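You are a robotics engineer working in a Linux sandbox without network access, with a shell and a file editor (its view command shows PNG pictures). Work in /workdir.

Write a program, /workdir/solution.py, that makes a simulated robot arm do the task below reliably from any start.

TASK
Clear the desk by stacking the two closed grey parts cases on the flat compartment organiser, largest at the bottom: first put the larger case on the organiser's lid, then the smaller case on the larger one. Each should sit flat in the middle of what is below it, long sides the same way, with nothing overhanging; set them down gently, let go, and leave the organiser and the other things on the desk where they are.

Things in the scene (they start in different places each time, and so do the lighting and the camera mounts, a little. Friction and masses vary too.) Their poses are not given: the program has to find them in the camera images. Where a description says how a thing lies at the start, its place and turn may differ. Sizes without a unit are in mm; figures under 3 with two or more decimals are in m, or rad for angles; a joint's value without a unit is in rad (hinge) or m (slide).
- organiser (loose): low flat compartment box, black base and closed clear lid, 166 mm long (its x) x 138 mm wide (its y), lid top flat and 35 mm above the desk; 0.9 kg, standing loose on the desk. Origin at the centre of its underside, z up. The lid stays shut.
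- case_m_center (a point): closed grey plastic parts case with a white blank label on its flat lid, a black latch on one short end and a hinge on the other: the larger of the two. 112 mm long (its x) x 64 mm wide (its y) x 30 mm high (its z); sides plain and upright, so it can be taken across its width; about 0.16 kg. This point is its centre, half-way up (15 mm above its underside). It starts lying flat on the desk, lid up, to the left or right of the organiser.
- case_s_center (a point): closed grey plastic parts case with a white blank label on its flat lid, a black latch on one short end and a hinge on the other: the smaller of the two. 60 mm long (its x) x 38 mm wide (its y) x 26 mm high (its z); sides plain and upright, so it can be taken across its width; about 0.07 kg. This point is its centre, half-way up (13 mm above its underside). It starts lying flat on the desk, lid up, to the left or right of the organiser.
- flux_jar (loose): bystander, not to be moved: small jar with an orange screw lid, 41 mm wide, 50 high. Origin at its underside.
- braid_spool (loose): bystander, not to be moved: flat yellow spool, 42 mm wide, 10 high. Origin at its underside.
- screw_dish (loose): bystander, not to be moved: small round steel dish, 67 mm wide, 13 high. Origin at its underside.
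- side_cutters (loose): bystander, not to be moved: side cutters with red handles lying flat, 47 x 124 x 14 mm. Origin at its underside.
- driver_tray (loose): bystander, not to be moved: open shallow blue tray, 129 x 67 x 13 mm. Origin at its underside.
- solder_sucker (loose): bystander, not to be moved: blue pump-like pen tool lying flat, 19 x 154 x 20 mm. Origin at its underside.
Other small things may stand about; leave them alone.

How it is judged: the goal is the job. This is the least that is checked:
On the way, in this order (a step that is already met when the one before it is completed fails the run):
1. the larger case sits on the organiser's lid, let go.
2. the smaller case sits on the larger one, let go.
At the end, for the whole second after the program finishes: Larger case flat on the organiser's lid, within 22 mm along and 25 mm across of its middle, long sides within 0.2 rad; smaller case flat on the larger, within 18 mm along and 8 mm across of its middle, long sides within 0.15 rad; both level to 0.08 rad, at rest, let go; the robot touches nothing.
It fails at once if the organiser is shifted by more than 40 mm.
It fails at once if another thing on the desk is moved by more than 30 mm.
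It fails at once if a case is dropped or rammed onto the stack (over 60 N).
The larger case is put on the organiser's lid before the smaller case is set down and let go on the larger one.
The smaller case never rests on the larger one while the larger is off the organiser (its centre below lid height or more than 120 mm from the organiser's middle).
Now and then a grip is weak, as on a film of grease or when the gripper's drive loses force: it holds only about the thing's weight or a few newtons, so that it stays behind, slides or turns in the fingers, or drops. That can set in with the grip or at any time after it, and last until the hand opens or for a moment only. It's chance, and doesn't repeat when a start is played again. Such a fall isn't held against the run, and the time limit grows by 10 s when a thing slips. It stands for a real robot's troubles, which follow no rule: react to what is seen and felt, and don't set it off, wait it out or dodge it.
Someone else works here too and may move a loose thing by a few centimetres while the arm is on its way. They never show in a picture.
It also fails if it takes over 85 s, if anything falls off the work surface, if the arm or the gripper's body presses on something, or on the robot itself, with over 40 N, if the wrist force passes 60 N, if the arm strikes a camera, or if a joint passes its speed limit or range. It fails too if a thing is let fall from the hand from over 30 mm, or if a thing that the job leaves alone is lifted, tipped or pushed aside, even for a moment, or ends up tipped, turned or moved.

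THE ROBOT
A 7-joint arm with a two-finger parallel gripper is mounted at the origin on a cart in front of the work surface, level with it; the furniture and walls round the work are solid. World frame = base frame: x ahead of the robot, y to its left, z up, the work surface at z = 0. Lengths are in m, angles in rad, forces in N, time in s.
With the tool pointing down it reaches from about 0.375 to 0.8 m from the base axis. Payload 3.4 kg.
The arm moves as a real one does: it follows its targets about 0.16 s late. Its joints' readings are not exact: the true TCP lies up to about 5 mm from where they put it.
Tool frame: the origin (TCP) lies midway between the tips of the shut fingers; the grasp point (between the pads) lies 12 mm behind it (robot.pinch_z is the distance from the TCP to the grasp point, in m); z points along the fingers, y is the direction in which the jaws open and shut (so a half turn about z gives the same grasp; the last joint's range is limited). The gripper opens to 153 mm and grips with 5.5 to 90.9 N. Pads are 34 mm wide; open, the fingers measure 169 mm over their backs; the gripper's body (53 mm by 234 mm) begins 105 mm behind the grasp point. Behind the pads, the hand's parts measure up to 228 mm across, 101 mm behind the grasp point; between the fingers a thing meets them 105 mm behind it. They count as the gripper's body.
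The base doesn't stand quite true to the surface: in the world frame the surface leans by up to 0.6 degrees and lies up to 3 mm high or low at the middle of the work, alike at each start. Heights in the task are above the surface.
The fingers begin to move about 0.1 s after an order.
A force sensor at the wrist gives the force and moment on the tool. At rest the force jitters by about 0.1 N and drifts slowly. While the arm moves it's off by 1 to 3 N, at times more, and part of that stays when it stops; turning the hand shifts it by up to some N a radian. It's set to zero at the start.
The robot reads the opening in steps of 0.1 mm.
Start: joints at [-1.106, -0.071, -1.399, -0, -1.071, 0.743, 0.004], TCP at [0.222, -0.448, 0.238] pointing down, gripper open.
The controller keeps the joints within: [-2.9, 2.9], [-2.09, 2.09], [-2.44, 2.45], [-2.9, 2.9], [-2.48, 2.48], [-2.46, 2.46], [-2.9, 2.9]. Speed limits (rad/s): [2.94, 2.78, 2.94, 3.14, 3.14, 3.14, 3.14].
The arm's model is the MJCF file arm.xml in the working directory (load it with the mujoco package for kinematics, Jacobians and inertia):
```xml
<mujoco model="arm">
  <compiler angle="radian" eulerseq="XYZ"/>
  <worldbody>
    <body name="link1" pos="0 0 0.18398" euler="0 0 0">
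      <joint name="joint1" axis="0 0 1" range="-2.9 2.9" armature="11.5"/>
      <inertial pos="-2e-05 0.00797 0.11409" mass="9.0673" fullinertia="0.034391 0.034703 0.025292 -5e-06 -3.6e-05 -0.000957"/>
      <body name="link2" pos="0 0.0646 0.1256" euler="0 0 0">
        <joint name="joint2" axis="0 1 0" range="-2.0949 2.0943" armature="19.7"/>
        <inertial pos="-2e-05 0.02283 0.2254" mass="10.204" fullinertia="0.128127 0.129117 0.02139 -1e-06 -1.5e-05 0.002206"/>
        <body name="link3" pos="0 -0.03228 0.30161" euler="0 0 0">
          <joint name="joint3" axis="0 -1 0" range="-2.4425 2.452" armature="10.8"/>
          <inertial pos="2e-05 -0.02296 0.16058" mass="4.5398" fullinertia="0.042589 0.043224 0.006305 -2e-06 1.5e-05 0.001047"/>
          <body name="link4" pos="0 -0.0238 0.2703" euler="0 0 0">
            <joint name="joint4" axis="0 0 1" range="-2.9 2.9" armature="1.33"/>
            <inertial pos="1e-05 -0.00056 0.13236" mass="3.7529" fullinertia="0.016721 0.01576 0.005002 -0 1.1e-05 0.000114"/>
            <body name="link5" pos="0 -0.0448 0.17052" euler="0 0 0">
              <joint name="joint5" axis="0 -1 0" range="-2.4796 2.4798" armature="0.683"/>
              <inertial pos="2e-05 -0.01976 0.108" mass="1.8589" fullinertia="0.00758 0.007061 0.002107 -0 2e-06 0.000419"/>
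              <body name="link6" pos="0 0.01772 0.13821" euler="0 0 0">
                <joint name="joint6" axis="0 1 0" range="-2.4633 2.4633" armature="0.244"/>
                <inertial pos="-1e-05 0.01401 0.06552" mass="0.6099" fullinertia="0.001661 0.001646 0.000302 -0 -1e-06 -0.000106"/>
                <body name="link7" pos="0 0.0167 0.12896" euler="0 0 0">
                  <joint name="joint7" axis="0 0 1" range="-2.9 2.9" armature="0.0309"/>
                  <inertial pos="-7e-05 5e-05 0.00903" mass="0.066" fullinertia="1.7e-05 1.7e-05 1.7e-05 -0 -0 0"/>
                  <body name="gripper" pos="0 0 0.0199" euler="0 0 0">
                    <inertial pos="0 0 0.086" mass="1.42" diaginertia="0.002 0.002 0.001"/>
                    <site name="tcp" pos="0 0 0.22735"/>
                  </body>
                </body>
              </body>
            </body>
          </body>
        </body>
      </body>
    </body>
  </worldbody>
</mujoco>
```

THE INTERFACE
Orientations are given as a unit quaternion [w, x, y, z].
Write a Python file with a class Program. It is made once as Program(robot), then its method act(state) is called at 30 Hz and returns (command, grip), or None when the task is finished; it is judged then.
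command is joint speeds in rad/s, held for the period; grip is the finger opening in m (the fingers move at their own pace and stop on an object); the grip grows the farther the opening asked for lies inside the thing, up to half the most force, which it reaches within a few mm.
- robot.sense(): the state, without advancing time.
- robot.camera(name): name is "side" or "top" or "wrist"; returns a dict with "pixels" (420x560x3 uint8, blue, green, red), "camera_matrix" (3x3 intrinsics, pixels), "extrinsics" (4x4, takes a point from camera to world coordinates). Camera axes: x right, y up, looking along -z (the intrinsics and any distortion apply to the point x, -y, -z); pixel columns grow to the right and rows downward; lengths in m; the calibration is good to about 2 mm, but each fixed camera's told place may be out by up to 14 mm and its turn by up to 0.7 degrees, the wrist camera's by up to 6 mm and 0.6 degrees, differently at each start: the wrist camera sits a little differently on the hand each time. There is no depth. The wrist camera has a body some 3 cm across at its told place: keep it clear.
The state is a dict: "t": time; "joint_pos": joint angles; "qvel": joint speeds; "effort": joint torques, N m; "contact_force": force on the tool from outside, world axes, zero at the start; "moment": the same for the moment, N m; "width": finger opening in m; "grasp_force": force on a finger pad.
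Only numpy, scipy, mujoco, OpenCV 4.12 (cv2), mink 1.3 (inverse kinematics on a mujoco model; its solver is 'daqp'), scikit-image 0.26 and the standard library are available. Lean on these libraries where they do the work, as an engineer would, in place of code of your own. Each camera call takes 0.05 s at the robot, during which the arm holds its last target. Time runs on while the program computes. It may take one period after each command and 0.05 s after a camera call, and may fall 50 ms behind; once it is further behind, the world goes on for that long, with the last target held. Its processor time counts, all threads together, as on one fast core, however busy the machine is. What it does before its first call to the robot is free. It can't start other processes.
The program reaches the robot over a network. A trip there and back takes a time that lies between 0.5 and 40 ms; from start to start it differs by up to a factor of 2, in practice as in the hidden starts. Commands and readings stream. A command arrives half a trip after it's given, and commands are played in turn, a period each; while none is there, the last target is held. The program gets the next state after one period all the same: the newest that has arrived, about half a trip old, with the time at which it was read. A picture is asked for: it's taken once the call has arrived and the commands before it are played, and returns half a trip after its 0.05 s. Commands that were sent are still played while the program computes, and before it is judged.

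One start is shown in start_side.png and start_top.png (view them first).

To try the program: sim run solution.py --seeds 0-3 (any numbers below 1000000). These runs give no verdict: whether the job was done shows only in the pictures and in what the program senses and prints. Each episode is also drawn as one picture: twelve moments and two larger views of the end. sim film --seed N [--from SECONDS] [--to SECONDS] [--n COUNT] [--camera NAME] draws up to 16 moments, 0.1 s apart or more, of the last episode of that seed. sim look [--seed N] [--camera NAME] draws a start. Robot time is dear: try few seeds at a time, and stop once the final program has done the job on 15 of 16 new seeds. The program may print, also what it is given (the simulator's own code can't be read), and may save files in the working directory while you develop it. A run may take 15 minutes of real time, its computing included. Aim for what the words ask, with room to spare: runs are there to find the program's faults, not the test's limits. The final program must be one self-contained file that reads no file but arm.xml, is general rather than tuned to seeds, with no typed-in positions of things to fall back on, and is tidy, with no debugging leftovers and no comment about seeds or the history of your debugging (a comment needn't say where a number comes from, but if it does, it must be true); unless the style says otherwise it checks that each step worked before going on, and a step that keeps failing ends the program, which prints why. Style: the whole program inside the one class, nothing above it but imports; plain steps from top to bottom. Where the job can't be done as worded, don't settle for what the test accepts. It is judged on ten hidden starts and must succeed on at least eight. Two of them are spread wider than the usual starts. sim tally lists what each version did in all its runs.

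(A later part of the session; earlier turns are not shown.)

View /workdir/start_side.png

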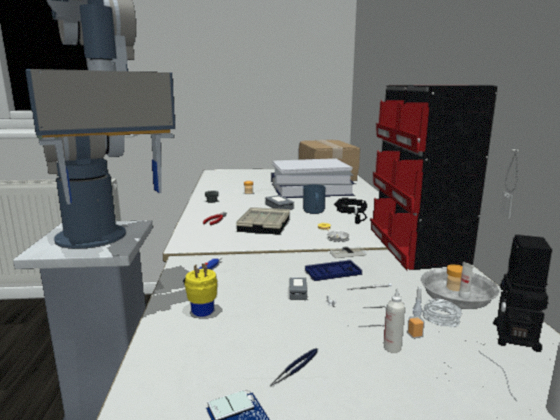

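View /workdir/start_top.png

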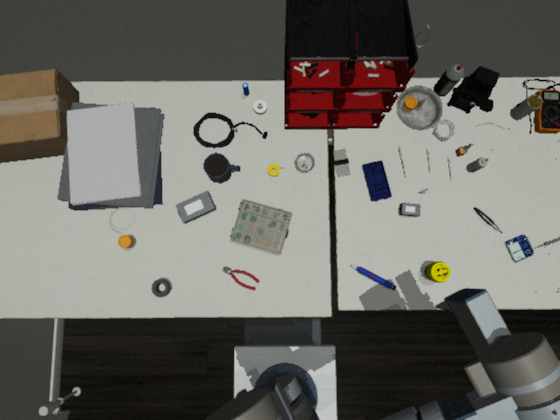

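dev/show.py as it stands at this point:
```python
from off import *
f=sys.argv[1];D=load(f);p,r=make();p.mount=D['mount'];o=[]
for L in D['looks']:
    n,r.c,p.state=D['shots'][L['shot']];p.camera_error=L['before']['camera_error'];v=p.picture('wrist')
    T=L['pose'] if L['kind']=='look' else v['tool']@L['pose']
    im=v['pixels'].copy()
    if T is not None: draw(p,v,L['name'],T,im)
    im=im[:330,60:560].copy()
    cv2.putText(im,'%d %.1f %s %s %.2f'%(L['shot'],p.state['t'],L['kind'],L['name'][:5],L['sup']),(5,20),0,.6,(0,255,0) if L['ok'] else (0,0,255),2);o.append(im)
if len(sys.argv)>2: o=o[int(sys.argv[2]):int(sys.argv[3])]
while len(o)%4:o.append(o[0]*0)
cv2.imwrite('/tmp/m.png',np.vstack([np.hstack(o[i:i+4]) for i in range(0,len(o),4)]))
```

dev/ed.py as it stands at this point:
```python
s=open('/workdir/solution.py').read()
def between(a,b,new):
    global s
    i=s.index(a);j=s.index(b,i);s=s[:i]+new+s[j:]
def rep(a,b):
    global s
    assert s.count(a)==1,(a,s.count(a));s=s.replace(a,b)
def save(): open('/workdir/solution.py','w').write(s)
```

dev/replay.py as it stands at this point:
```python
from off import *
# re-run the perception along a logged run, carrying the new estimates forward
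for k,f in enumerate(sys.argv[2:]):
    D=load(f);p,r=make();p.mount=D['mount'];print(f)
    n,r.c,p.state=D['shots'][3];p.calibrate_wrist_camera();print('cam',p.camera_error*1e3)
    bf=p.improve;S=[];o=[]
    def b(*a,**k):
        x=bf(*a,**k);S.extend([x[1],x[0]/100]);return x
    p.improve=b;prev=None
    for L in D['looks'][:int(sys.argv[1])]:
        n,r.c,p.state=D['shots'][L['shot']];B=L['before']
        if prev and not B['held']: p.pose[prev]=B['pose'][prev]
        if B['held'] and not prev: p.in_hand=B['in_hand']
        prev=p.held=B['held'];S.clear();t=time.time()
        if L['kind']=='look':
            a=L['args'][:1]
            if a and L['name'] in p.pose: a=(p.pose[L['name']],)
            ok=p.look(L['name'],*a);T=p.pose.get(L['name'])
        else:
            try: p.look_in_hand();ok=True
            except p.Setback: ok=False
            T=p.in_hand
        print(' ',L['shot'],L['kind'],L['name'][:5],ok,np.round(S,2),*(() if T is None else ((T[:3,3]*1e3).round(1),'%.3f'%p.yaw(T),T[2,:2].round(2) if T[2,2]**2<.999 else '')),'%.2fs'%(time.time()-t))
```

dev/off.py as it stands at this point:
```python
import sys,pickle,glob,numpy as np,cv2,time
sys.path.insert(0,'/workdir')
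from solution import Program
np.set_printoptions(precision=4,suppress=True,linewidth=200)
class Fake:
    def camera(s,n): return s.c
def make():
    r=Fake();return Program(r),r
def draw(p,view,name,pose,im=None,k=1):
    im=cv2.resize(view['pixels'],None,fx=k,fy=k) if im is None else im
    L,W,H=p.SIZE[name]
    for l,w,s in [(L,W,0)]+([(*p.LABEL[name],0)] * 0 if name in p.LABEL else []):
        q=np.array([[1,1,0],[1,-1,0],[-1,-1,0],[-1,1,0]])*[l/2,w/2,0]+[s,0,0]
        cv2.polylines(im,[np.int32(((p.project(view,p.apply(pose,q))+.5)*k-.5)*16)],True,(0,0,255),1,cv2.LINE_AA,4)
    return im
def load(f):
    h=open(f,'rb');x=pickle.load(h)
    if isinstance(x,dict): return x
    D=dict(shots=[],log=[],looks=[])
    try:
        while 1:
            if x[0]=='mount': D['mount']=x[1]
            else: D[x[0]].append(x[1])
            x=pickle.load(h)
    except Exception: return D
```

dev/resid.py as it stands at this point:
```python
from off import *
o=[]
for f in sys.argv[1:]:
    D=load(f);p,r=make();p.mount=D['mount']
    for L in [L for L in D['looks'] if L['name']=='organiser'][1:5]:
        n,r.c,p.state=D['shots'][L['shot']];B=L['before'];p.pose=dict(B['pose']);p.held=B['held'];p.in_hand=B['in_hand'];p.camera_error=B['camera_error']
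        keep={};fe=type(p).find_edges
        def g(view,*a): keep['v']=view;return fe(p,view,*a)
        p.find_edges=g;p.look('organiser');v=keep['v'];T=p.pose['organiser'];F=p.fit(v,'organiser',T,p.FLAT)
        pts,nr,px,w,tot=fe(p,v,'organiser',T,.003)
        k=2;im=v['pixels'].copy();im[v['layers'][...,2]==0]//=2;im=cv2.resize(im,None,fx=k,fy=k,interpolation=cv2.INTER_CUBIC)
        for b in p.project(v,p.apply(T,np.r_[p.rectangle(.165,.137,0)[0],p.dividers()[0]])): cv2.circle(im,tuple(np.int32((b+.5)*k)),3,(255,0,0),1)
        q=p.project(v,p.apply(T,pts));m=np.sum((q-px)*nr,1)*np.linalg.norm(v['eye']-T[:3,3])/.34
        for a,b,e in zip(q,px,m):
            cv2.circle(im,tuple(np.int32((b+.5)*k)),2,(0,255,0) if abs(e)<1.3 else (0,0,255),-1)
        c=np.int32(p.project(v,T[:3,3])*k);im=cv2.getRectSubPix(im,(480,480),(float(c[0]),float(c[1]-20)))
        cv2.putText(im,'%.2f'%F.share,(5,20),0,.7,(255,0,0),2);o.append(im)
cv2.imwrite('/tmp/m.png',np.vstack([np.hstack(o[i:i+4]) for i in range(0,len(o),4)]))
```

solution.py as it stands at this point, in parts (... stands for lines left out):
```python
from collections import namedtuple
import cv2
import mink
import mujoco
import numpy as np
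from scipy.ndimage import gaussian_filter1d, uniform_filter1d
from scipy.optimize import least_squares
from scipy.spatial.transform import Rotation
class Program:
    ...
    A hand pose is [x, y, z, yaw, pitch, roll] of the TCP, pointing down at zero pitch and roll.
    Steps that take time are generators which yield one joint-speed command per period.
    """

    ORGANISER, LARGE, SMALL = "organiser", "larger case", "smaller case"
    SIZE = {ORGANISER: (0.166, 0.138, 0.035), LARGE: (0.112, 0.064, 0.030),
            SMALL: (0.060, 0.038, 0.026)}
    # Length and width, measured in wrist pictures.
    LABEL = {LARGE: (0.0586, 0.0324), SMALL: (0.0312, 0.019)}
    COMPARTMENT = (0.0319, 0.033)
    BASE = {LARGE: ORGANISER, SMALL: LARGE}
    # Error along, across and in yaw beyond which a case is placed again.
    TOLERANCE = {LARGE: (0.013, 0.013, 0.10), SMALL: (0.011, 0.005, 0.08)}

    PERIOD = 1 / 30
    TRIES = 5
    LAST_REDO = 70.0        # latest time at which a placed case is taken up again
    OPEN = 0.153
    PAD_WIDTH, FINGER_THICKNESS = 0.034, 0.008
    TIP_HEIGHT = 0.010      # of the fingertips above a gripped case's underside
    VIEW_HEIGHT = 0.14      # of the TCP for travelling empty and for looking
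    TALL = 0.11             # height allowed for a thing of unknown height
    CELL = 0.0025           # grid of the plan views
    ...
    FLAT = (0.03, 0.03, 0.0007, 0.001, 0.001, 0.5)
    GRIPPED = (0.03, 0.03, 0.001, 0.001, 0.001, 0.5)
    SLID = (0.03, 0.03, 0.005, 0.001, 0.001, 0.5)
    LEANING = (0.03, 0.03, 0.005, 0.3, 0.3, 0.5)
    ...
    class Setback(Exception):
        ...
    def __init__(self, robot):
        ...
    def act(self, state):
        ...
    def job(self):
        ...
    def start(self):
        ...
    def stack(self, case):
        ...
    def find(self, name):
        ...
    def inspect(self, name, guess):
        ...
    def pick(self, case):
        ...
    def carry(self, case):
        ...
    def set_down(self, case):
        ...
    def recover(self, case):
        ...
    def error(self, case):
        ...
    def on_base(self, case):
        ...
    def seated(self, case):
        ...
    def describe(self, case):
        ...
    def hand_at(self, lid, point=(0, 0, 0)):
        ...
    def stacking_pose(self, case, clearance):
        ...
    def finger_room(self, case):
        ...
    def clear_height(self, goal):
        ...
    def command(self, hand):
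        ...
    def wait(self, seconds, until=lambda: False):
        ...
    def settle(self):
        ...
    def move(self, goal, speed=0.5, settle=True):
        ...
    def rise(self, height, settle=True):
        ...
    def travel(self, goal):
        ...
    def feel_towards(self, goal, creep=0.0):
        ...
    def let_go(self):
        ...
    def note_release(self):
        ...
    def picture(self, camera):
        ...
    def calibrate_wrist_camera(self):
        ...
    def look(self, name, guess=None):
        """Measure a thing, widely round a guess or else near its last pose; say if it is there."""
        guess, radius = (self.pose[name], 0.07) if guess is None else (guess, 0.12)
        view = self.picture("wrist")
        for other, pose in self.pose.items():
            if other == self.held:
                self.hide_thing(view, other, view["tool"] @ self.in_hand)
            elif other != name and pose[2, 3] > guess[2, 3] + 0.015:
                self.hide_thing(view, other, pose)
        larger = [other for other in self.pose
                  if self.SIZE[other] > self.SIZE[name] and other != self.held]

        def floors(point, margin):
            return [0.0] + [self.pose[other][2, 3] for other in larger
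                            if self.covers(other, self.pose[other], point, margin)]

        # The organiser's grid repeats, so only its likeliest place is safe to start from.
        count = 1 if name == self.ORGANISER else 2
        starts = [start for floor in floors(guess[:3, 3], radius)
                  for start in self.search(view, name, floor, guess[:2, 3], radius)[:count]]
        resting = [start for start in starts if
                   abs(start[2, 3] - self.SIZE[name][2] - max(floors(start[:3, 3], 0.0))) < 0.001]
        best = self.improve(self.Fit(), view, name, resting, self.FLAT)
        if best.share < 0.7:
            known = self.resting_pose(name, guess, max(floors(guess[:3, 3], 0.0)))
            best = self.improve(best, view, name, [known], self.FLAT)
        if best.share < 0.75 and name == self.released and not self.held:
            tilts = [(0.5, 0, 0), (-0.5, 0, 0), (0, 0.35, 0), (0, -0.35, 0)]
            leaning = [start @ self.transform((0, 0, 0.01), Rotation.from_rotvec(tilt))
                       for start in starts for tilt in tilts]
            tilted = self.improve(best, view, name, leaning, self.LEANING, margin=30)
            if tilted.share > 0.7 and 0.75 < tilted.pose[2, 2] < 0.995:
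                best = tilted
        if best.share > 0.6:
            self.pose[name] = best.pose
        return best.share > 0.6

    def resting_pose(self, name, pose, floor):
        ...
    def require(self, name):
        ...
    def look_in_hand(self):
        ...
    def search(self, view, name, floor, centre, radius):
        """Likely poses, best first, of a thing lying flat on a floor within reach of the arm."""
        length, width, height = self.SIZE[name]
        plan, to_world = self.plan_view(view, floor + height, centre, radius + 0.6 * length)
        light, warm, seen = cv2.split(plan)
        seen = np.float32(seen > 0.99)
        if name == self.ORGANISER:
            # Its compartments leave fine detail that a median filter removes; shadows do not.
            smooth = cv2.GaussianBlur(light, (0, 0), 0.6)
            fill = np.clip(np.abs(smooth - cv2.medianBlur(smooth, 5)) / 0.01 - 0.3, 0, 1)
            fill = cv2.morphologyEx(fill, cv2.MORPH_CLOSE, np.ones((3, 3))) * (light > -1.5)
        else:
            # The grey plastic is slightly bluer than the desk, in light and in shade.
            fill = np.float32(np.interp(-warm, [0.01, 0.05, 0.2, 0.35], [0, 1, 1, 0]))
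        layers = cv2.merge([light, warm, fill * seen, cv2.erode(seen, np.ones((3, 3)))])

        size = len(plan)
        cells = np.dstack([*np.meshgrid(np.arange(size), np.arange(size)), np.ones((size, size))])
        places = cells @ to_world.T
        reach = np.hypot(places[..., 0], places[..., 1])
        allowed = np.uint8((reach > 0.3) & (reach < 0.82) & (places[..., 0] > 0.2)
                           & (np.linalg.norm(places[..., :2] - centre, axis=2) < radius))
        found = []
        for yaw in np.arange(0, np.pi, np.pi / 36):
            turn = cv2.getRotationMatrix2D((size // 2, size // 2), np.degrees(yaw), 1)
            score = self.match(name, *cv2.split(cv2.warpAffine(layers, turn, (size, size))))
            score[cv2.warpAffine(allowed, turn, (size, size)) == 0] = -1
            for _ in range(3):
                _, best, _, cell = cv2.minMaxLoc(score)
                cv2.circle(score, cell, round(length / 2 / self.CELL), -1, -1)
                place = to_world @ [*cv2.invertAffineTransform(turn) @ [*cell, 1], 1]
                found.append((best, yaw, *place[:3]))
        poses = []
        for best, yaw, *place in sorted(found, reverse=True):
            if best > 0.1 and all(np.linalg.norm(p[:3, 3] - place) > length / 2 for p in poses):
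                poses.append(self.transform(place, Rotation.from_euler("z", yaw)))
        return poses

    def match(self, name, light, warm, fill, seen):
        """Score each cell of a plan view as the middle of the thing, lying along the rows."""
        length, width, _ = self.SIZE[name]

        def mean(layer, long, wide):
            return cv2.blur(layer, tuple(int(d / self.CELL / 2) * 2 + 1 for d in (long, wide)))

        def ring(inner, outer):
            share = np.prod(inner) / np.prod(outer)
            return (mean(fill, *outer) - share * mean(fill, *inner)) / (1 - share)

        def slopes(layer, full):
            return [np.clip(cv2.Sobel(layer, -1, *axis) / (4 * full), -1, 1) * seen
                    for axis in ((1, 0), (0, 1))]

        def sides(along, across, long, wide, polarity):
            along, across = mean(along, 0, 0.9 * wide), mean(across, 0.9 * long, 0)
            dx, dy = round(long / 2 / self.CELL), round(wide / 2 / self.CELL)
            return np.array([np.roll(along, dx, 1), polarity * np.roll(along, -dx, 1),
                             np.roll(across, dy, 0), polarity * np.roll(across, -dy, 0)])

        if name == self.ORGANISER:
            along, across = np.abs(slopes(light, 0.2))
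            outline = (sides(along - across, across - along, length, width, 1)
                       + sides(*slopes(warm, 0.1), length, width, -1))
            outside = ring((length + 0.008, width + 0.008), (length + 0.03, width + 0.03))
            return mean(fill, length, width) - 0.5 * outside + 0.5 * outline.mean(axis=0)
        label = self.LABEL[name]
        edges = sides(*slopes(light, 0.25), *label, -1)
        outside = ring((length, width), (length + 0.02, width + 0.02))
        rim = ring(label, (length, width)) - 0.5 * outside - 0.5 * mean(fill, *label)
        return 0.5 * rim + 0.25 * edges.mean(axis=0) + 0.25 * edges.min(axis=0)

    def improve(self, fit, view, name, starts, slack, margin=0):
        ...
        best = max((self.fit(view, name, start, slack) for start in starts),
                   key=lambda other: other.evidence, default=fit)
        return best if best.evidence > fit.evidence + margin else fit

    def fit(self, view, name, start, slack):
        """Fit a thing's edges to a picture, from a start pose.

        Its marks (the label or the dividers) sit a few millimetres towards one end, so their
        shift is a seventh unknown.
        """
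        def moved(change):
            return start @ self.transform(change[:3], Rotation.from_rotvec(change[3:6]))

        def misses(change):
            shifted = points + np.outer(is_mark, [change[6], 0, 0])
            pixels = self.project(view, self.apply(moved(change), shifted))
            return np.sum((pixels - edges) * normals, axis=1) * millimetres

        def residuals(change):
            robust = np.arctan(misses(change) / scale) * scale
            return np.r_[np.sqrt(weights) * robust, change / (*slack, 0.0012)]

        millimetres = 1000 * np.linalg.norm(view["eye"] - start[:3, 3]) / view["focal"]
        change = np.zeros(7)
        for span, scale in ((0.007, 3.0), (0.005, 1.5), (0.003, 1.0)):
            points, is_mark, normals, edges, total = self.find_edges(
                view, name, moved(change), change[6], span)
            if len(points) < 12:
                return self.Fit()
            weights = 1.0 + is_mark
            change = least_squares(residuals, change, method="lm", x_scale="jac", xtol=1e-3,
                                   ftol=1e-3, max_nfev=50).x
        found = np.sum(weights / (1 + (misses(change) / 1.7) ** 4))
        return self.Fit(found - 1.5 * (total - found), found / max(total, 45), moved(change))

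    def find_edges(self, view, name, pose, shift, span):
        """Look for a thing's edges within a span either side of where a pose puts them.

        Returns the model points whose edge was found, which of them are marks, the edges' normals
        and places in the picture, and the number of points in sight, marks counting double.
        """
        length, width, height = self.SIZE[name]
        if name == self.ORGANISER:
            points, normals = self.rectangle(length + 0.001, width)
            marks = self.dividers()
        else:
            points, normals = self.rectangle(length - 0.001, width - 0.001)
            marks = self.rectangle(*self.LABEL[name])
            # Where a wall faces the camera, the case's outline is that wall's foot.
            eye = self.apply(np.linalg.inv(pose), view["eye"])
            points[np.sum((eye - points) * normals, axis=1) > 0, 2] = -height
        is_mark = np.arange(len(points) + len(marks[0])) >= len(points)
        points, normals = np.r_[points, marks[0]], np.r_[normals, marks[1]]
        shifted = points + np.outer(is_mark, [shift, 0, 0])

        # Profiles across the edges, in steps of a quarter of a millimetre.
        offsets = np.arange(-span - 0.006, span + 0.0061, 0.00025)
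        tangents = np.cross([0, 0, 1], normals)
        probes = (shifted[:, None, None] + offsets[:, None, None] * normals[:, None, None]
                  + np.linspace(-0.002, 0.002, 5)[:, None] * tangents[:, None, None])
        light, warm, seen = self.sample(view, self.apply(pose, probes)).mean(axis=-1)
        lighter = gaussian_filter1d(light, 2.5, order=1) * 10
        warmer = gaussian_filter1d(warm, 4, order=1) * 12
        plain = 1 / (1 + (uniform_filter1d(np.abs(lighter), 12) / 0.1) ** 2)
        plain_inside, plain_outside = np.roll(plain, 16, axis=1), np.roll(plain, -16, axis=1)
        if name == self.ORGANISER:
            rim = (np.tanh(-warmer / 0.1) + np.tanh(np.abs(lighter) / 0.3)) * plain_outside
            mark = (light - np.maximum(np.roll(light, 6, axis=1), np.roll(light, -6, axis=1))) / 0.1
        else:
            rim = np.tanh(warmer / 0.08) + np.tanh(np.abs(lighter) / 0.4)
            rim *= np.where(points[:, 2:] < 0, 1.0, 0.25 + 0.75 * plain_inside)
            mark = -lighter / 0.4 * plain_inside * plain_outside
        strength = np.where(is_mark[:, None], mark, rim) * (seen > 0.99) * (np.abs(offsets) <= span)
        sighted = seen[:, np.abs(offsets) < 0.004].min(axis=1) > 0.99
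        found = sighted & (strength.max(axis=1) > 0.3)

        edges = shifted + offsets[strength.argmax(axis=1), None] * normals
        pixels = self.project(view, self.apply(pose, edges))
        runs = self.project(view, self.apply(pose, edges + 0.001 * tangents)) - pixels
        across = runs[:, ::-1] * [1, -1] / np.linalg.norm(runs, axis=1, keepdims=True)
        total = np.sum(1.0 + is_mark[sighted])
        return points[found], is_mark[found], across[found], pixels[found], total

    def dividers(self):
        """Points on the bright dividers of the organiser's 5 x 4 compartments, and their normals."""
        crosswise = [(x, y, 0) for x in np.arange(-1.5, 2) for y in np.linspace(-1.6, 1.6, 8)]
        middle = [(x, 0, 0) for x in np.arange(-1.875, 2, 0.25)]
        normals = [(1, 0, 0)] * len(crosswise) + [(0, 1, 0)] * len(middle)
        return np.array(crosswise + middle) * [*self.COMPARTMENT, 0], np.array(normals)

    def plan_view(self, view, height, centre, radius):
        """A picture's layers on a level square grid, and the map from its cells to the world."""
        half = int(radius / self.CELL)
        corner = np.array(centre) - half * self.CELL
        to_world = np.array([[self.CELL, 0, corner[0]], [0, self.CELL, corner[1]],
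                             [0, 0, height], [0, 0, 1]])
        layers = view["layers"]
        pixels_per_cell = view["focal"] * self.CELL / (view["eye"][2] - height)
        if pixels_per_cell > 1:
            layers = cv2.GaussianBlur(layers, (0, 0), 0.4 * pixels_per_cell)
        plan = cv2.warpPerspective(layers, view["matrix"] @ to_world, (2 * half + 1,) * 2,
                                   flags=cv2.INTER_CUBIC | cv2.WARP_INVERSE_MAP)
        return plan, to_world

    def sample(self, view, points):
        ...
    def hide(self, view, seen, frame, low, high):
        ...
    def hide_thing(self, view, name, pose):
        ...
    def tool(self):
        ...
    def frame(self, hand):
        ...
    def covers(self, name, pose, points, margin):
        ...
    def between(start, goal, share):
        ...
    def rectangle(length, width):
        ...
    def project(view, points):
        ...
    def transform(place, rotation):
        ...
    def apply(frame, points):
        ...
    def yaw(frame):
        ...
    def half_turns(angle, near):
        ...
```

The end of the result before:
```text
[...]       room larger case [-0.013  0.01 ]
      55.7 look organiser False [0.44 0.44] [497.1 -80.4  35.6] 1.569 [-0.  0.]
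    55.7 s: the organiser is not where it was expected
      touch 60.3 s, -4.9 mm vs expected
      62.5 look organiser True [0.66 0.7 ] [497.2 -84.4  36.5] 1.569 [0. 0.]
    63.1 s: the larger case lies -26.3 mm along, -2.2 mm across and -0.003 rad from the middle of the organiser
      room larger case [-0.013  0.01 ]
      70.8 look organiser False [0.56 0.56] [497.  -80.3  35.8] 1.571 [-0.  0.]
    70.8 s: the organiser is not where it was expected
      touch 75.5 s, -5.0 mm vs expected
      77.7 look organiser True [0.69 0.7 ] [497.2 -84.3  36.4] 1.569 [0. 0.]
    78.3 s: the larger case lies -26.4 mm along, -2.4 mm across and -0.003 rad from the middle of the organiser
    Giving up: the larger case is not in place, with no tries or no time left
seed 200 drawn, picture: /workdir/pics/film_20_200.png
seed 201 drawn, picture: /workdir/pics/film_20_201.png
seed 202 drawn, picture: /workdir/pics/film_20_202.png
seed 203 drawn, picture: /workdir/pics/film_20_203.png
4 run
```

```bash
cd /workdir; python dev/show.py data/r1799219973070239103.pkl 0 24
```

View /tmp/m.png

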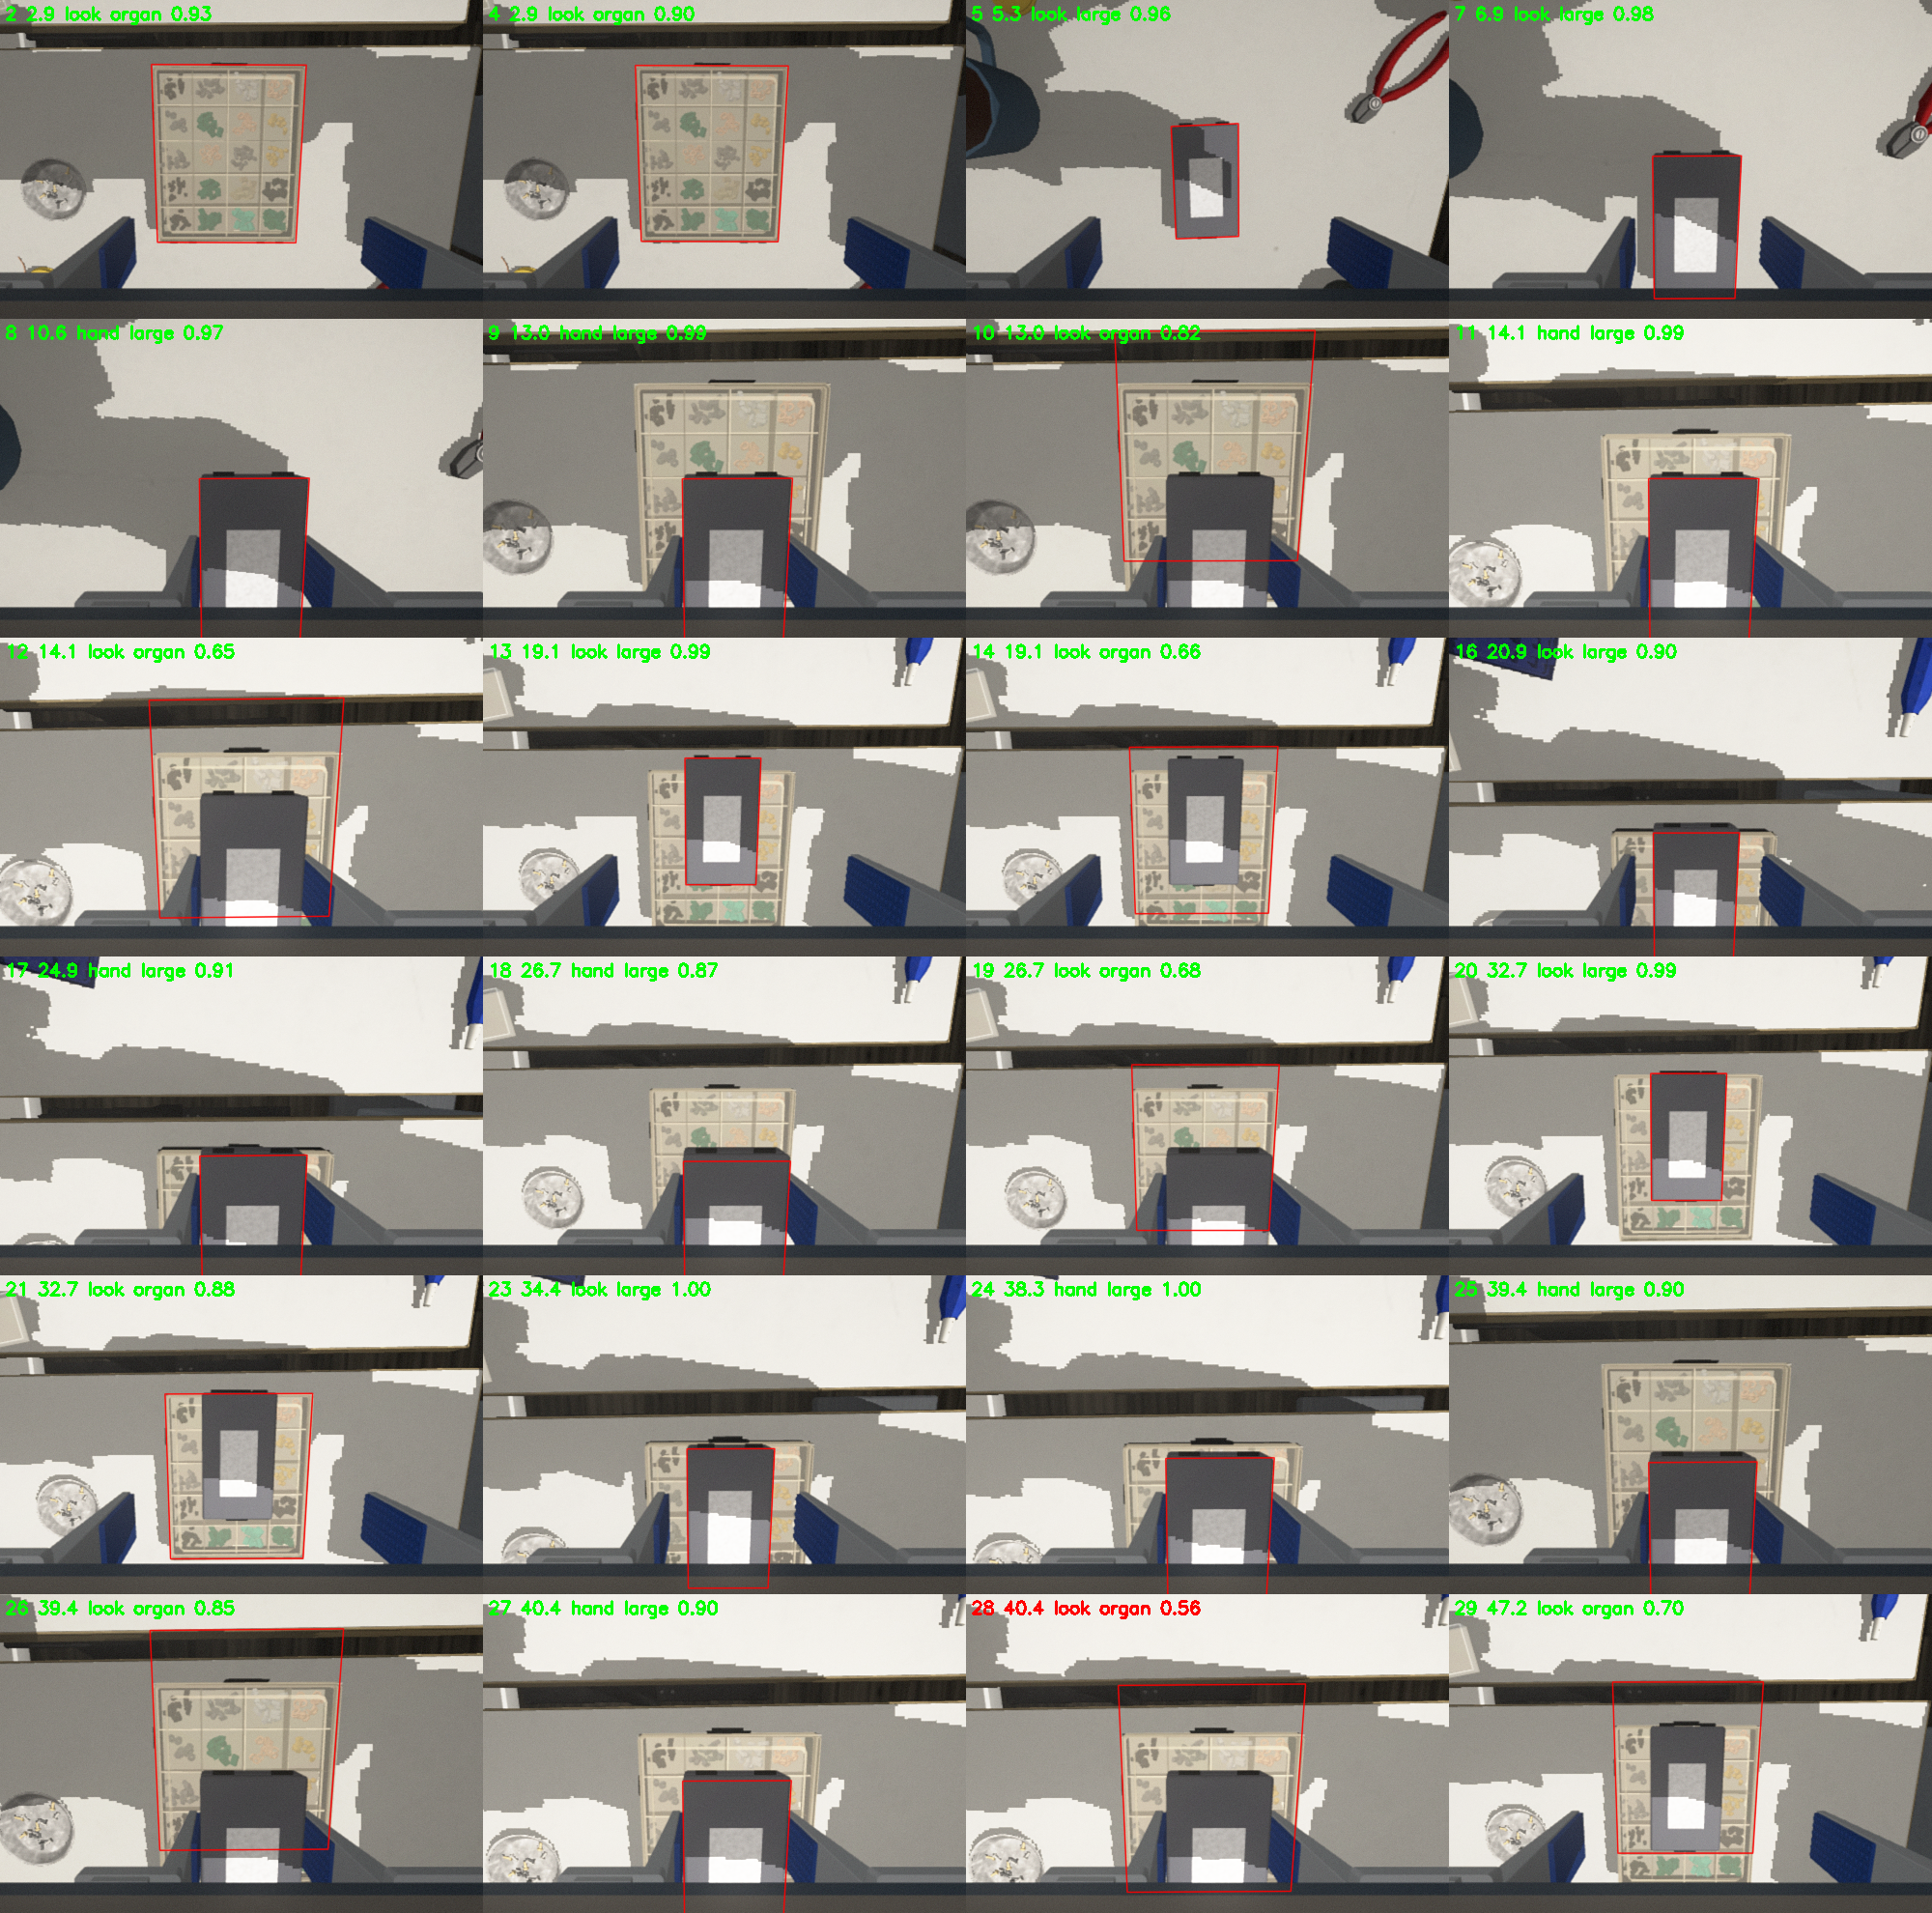

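```bash
cd /workdir; python - <<'E'
import sys; sys.path.insert(0,'dev')
from ed import *
rep('''    # Length and width, measured in wrist pictures.
    LABEL = {LARGE: (0.0586, 0.0324), SMALL: (0.0312, 0.019)}
    COMPARTMENT = (0.0319, 0.033)
''','''    # Length and width of the rectangular mark on each lid, measured in wrist pictures: the
    # organiser's bright raised rib and the cases' labels.
    MARK = {ORGANISER: (0.144, 0.118), LARGE: (0.0586, 0.0324), SMALL: (0.0312, 0.019)}
''')
between("    def dividers","    def plan_view","")
between("        if name == self.ORGANISER:\n            points, normals","            # Where a wall",'''        marks = self.rectangle(*self.MARK[name])
        if name == self.ORGANISER:
            points, normals = self.rectangle(length + 0.001, width)
        else:
            points, normals = self.rectangle(length - 0.001, width - 0.001)
''')
rep("label = self.LABEL[name]","label = self.MARK[name]")
rep('''        Its marks (the label or the dividers) sit a few millimetres towards one end, so their
        shift is a seventh unknown.''','''        A label sits a few millimetres towards one end, so the mark's shift is a seventh unknown.''')
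between("        # The organiser's grid repeats","        resting = [",'''        starts = [start for floor in floors(guess[:3, 3], radius)
                  for start in self.search(view, name, floor, guess[:2, 3], radius)[:2]]
''')
between("        best = self.improve(self.Fit(), view, name, resting","        if best.share < 0.75 and name",'''        resting.append(self.resting_pose(name, guess, max(floors(guess[:3, 3], 0.0))))
        best = self.improve(self.Fit(), view, name, resting, self.FLAT)
''')
rep("np.ones((3, 3))) * (light > -1.5)\n","np.ones((3, 3))) * (light > -1.5)\n            fill = 2 * fill - 0.8\n")
rep("return mean(fill, length, width) - 0.5 * outside + 0.5 * outline.mean(axis=0)","return mean(fill, length, width) - 0.25 * outside + 0.5 * outline.mean(axis=0)")
save()
s=open('dev/off.py').read()
s=s.replace("+([(*p.LABEL[name],0)] * 0 if name in p.LABEL else [])","")
open('dev/off.py','w').write(s)
s=open('dev/resid.py').read()
s=s.replace("p.rectangle(.165,.137,0)[0],p.dividers()[0]","p.rectangle(.165,.137)[0],p.rectangle(*p.MARK['organiser'])[0]").replace("pts,nr,px,w,tot=fe(p,v,'organiser',T,.003)","pts,w,nr,px,tot=fe(p,v,'organiser',T,0,.003)")
open('dev/resid.py','w').write(s)
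E
python dev/resid.py data/r17992195* data/r1799219973070239103.pkl; for f in data/r179921997* data/r1799219757* data/r17992195* data/r179921905* ; do python dev/replay.py 30 $f | grep -E "organ|data" & done > /tmp/o; wait; awk '/data/{print} /organ/{print $1,$4,$5,$7,$8,$9,$10,$11}' /tmp/o | paste -sd' ' | sed 's/data/\n/g'
```

View /tmp/m.png

```text

/r1799219055368058323.pkl 2 True [0.9 [488.3 -24.5 38.2] 1.767 0.64s 4 True [0.88 [488.3 -24.6 38. ] 1.767 10 True [0.95 [487.9 -24.1 36.8] 1.761 0.40s 12 True [0.91 [488.2 -24.9 36.7] 1.766 0.33s 19 True [0.96 [486.9 -23.3 36.7] 1.766 0.45s 
/r1799219534814148705.pkl 2 True [0.92 [423.5 72.6 38. ] 2.028 4 True [0.92 [423.5 72.6 38. ] 2.028 10 True [0.98 [423.1 72.1 36.8] 2.018 0.40s 12 True [0.91 [423.5 73. 37.1] 2.024 0.31s 19 True [0.95 ] [423.3 72.3 37. ] 22 True [0.88 [423.7 73.2 36.8] 2.024 0.41s 
/r1799219972983045998.pkl 2 True [0.88 ] [592.9 -3.2 38.6] 2.340 4 True [0.89 ] [592.9 -3.2 38.6] 2.340 10 True [0.91 [594. -3.3 35.9] 2.326 0.38s 12 True [0.82 [592.8 -2.8 36.7] 2.333 0.47s 19 True [0.88 [593.2 -3.7 36.7] 2.331 0.45s 22 True [0.77 [593. -2.6 36.4] 2.331 0.36s 
/r1799219973060983804.pkl 2 True [0.9 [434.6 121. 37.2] 0.637 0.69s 4 True [0.89 [434.6 121. 37.2] 0.637 0.47s 10 True [0.97 [433.9 120.9 36.9] 0.634 0.45s 12 True [0.94 [434.7 120.9 36.3] 0.636 0.49s 19 True [0.94 [434.2 120.9 36.7] 0.636 0.45s 22 True [0.93 [434.8 120.9 36.7] 0.635 0.37s 
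/r1799219973032142696.pkl 2 True [0.85 [499.2 34.2 37. ] 1.602 4 True [0.84 [499.2 32.7 37.2] 1.603 0.48s 10 True [0.86 [499.4 32.5 35.3] 1.596 0.41s 12 True [0.84 [499.2 34.4 36.1] 1.597 0.40s 19 True [0.86 ] [499.1 32.7 36.1] 1.601 22 True [0.85 [499.3 34.5 36.2] 1.598 0.38s 
/r1799219757254770767.pkl 2 True [0.78 [445.6 21.1 36.8] 0.511 0.73s 4 True [0.78 [445.6 21.1 36.8] 0.511 0.56s 10 True [0.84 [445.7 21.4 35.4] 0.508 0.37s 12 True [0.86 [445.9 21.2 36.1] 0.511 0.45s 22 True [0.89 [445.7 21.2 36.1] 0.511 0.51s 25 True [0.87 [445.9 21.3 36.1] 0.511 0.33s 
/r1799219534806677796.pkl 2 True [0.76 [476.3 84.6 36.2] 1.947 0.17s 4 True [0.82 [476.3 84.7 36.1] 1.948 0.20s 10 True [0.88 [475.7 85.1 35.6] 1.945 0.37s 12 True [0.9 [476. 85.2 35.1] 1.946 0.53s 19 True [0.91 [475.3 84.9 35.8] 1.945 0.43s 22 True [0.81 [477.1 83.6 36.4] 1.949 0.32s 
/r1799219757195054040.pkl 2 True [0.89 [544. 62.1 36.9] 1.900 0.74s 4 True [0.9 [544. 62.1 36.9] 1.899 0.51s 10 True [0.96 ] [543.4 61.2 35.9] 1.889 12 True [0.91 [543.9 62.2 36.1] 1.896 0.38s 19 True [0.96 [543.5 61.9 36.1] 1.894 0.40s 22 True [0.92 [544.2 62.4 36. ] 1.896 
/r1799219534748015779.pkl 2 True [0.89 [431.4 117.8 38. ] 2.332 4 True [0.9 [431.4 117.9 38.1] 2.332 0.48s 10 True [0.93 [431.2 117.5 36.9] 2.321 0.45s 12 True [0.9 [431.1 118.2 36.9] 2.328 0.40s 20 True [0.93 [431.5 117.4 36.7] 2.325 0.34s 23 True [0.9 [431.2 118.2 36.9] 2.328 0.34s 
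/r1799219055088943449.pkl 2 True [0.78 [476.1 85.3 36.5] 1.946 0.61s 4 True [0.81 [476. 85.3 36.3] 1.948 0.16s 10 True [0.88 [475.7 84.9 35.5] 1.945 0.44s 12 True [0.83 [475.9 85.2 35.4] 1.946 0.42s 19 True [0.91 [475.3 84.7 35.8] 1.945 0.38s 25 True [0.89 [475.9 86.5 36.7] 1.947 0.36s 
/r1799219973070239103.pkl 2 True [0.87 [497.7 -44.2 37.6] 1.570 0.65s 4 True [0.87 [497.7 -44.2 37.6] 1.570 0.47s 10 True [0.91 [496.9 -44.4 36.8] 1.564 0.39s 12 True [0.87 [496.9 -44.8 36.6] 1.562 0.56s 14 True [0.75 [497.4 -68.2 35.8] 1.573 0.53s 19 True [0.78 [497.7 -45.6 35.5] 1.562 0.34s 21 True [0.82 [497.4 -44.8 36.5] 1.570 0.29s 26 True [0.9 [497. -44.4 36.7] 1.563 0.28s 28 True [0.85 [497. -45.6 35.8] 1.558 0.11s 29 True [0.86 ] [497.3 -45.5 36. ] 31 True [0.83 [497.4 -45. 36.2] 1.570 0.11s 36 True [0.92 ] [496.9 -44.4 36.7] 1.563 
/r1799219757243317828.pkl 2 True [0.89 ] [607.1 39.5 38.3] 0.166 4 True [0.9 [607.2 39.5 38.5] 0.164 0.39s 10 True [0.82 [607.6 40.1 35.9] 0.157 0.49s 12 True [0.86 [607.4 39.6 37.2] 0.161 0.45s 22 True [0.85 [607.5 39.7 37.2] 0.162 0.49s 30 True [0.83 [607. 40.4 37.3] 0.160 0.10s 33 True [0.88 [607.7 39.5 37.4] 0.160 0.10s 
/r1799219055268202189.pkl 2 True [0.94 [432.1 116.8 36.8] 2.329 0.75s 4 True [0.95 [432.2 116.7 36.8] 2.329 0.51s 22 True [0.92 [431.8 116.7 37. ] 2.327 24 True [0.94 [431.3 117.7 36.5] 2.327 0.36s 
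/r1799219055252817709.pkl 2 True [0.94 [423.5 72. 36.9] 2.024 0.75s 4 True [0.93 [423.5 72. 36.9] 2.024 0.39s 10 True [0.96 [423.3 71.7 36.8] 2.018 0.47s 12 True [0.87 [423.5 72.2 36.9] 2.024 0.41s 19 True [0.95 [423.3 72.3 37. ] 2.024 25 True [0.84 [423.5 72.4 36.5] 2.025 0.37s 29 True [0.84 [423.5 71. 35.9] 2.022 0.11s 36 True [0.83 [423.7 72. 36.4] 2.024 0.11s
```

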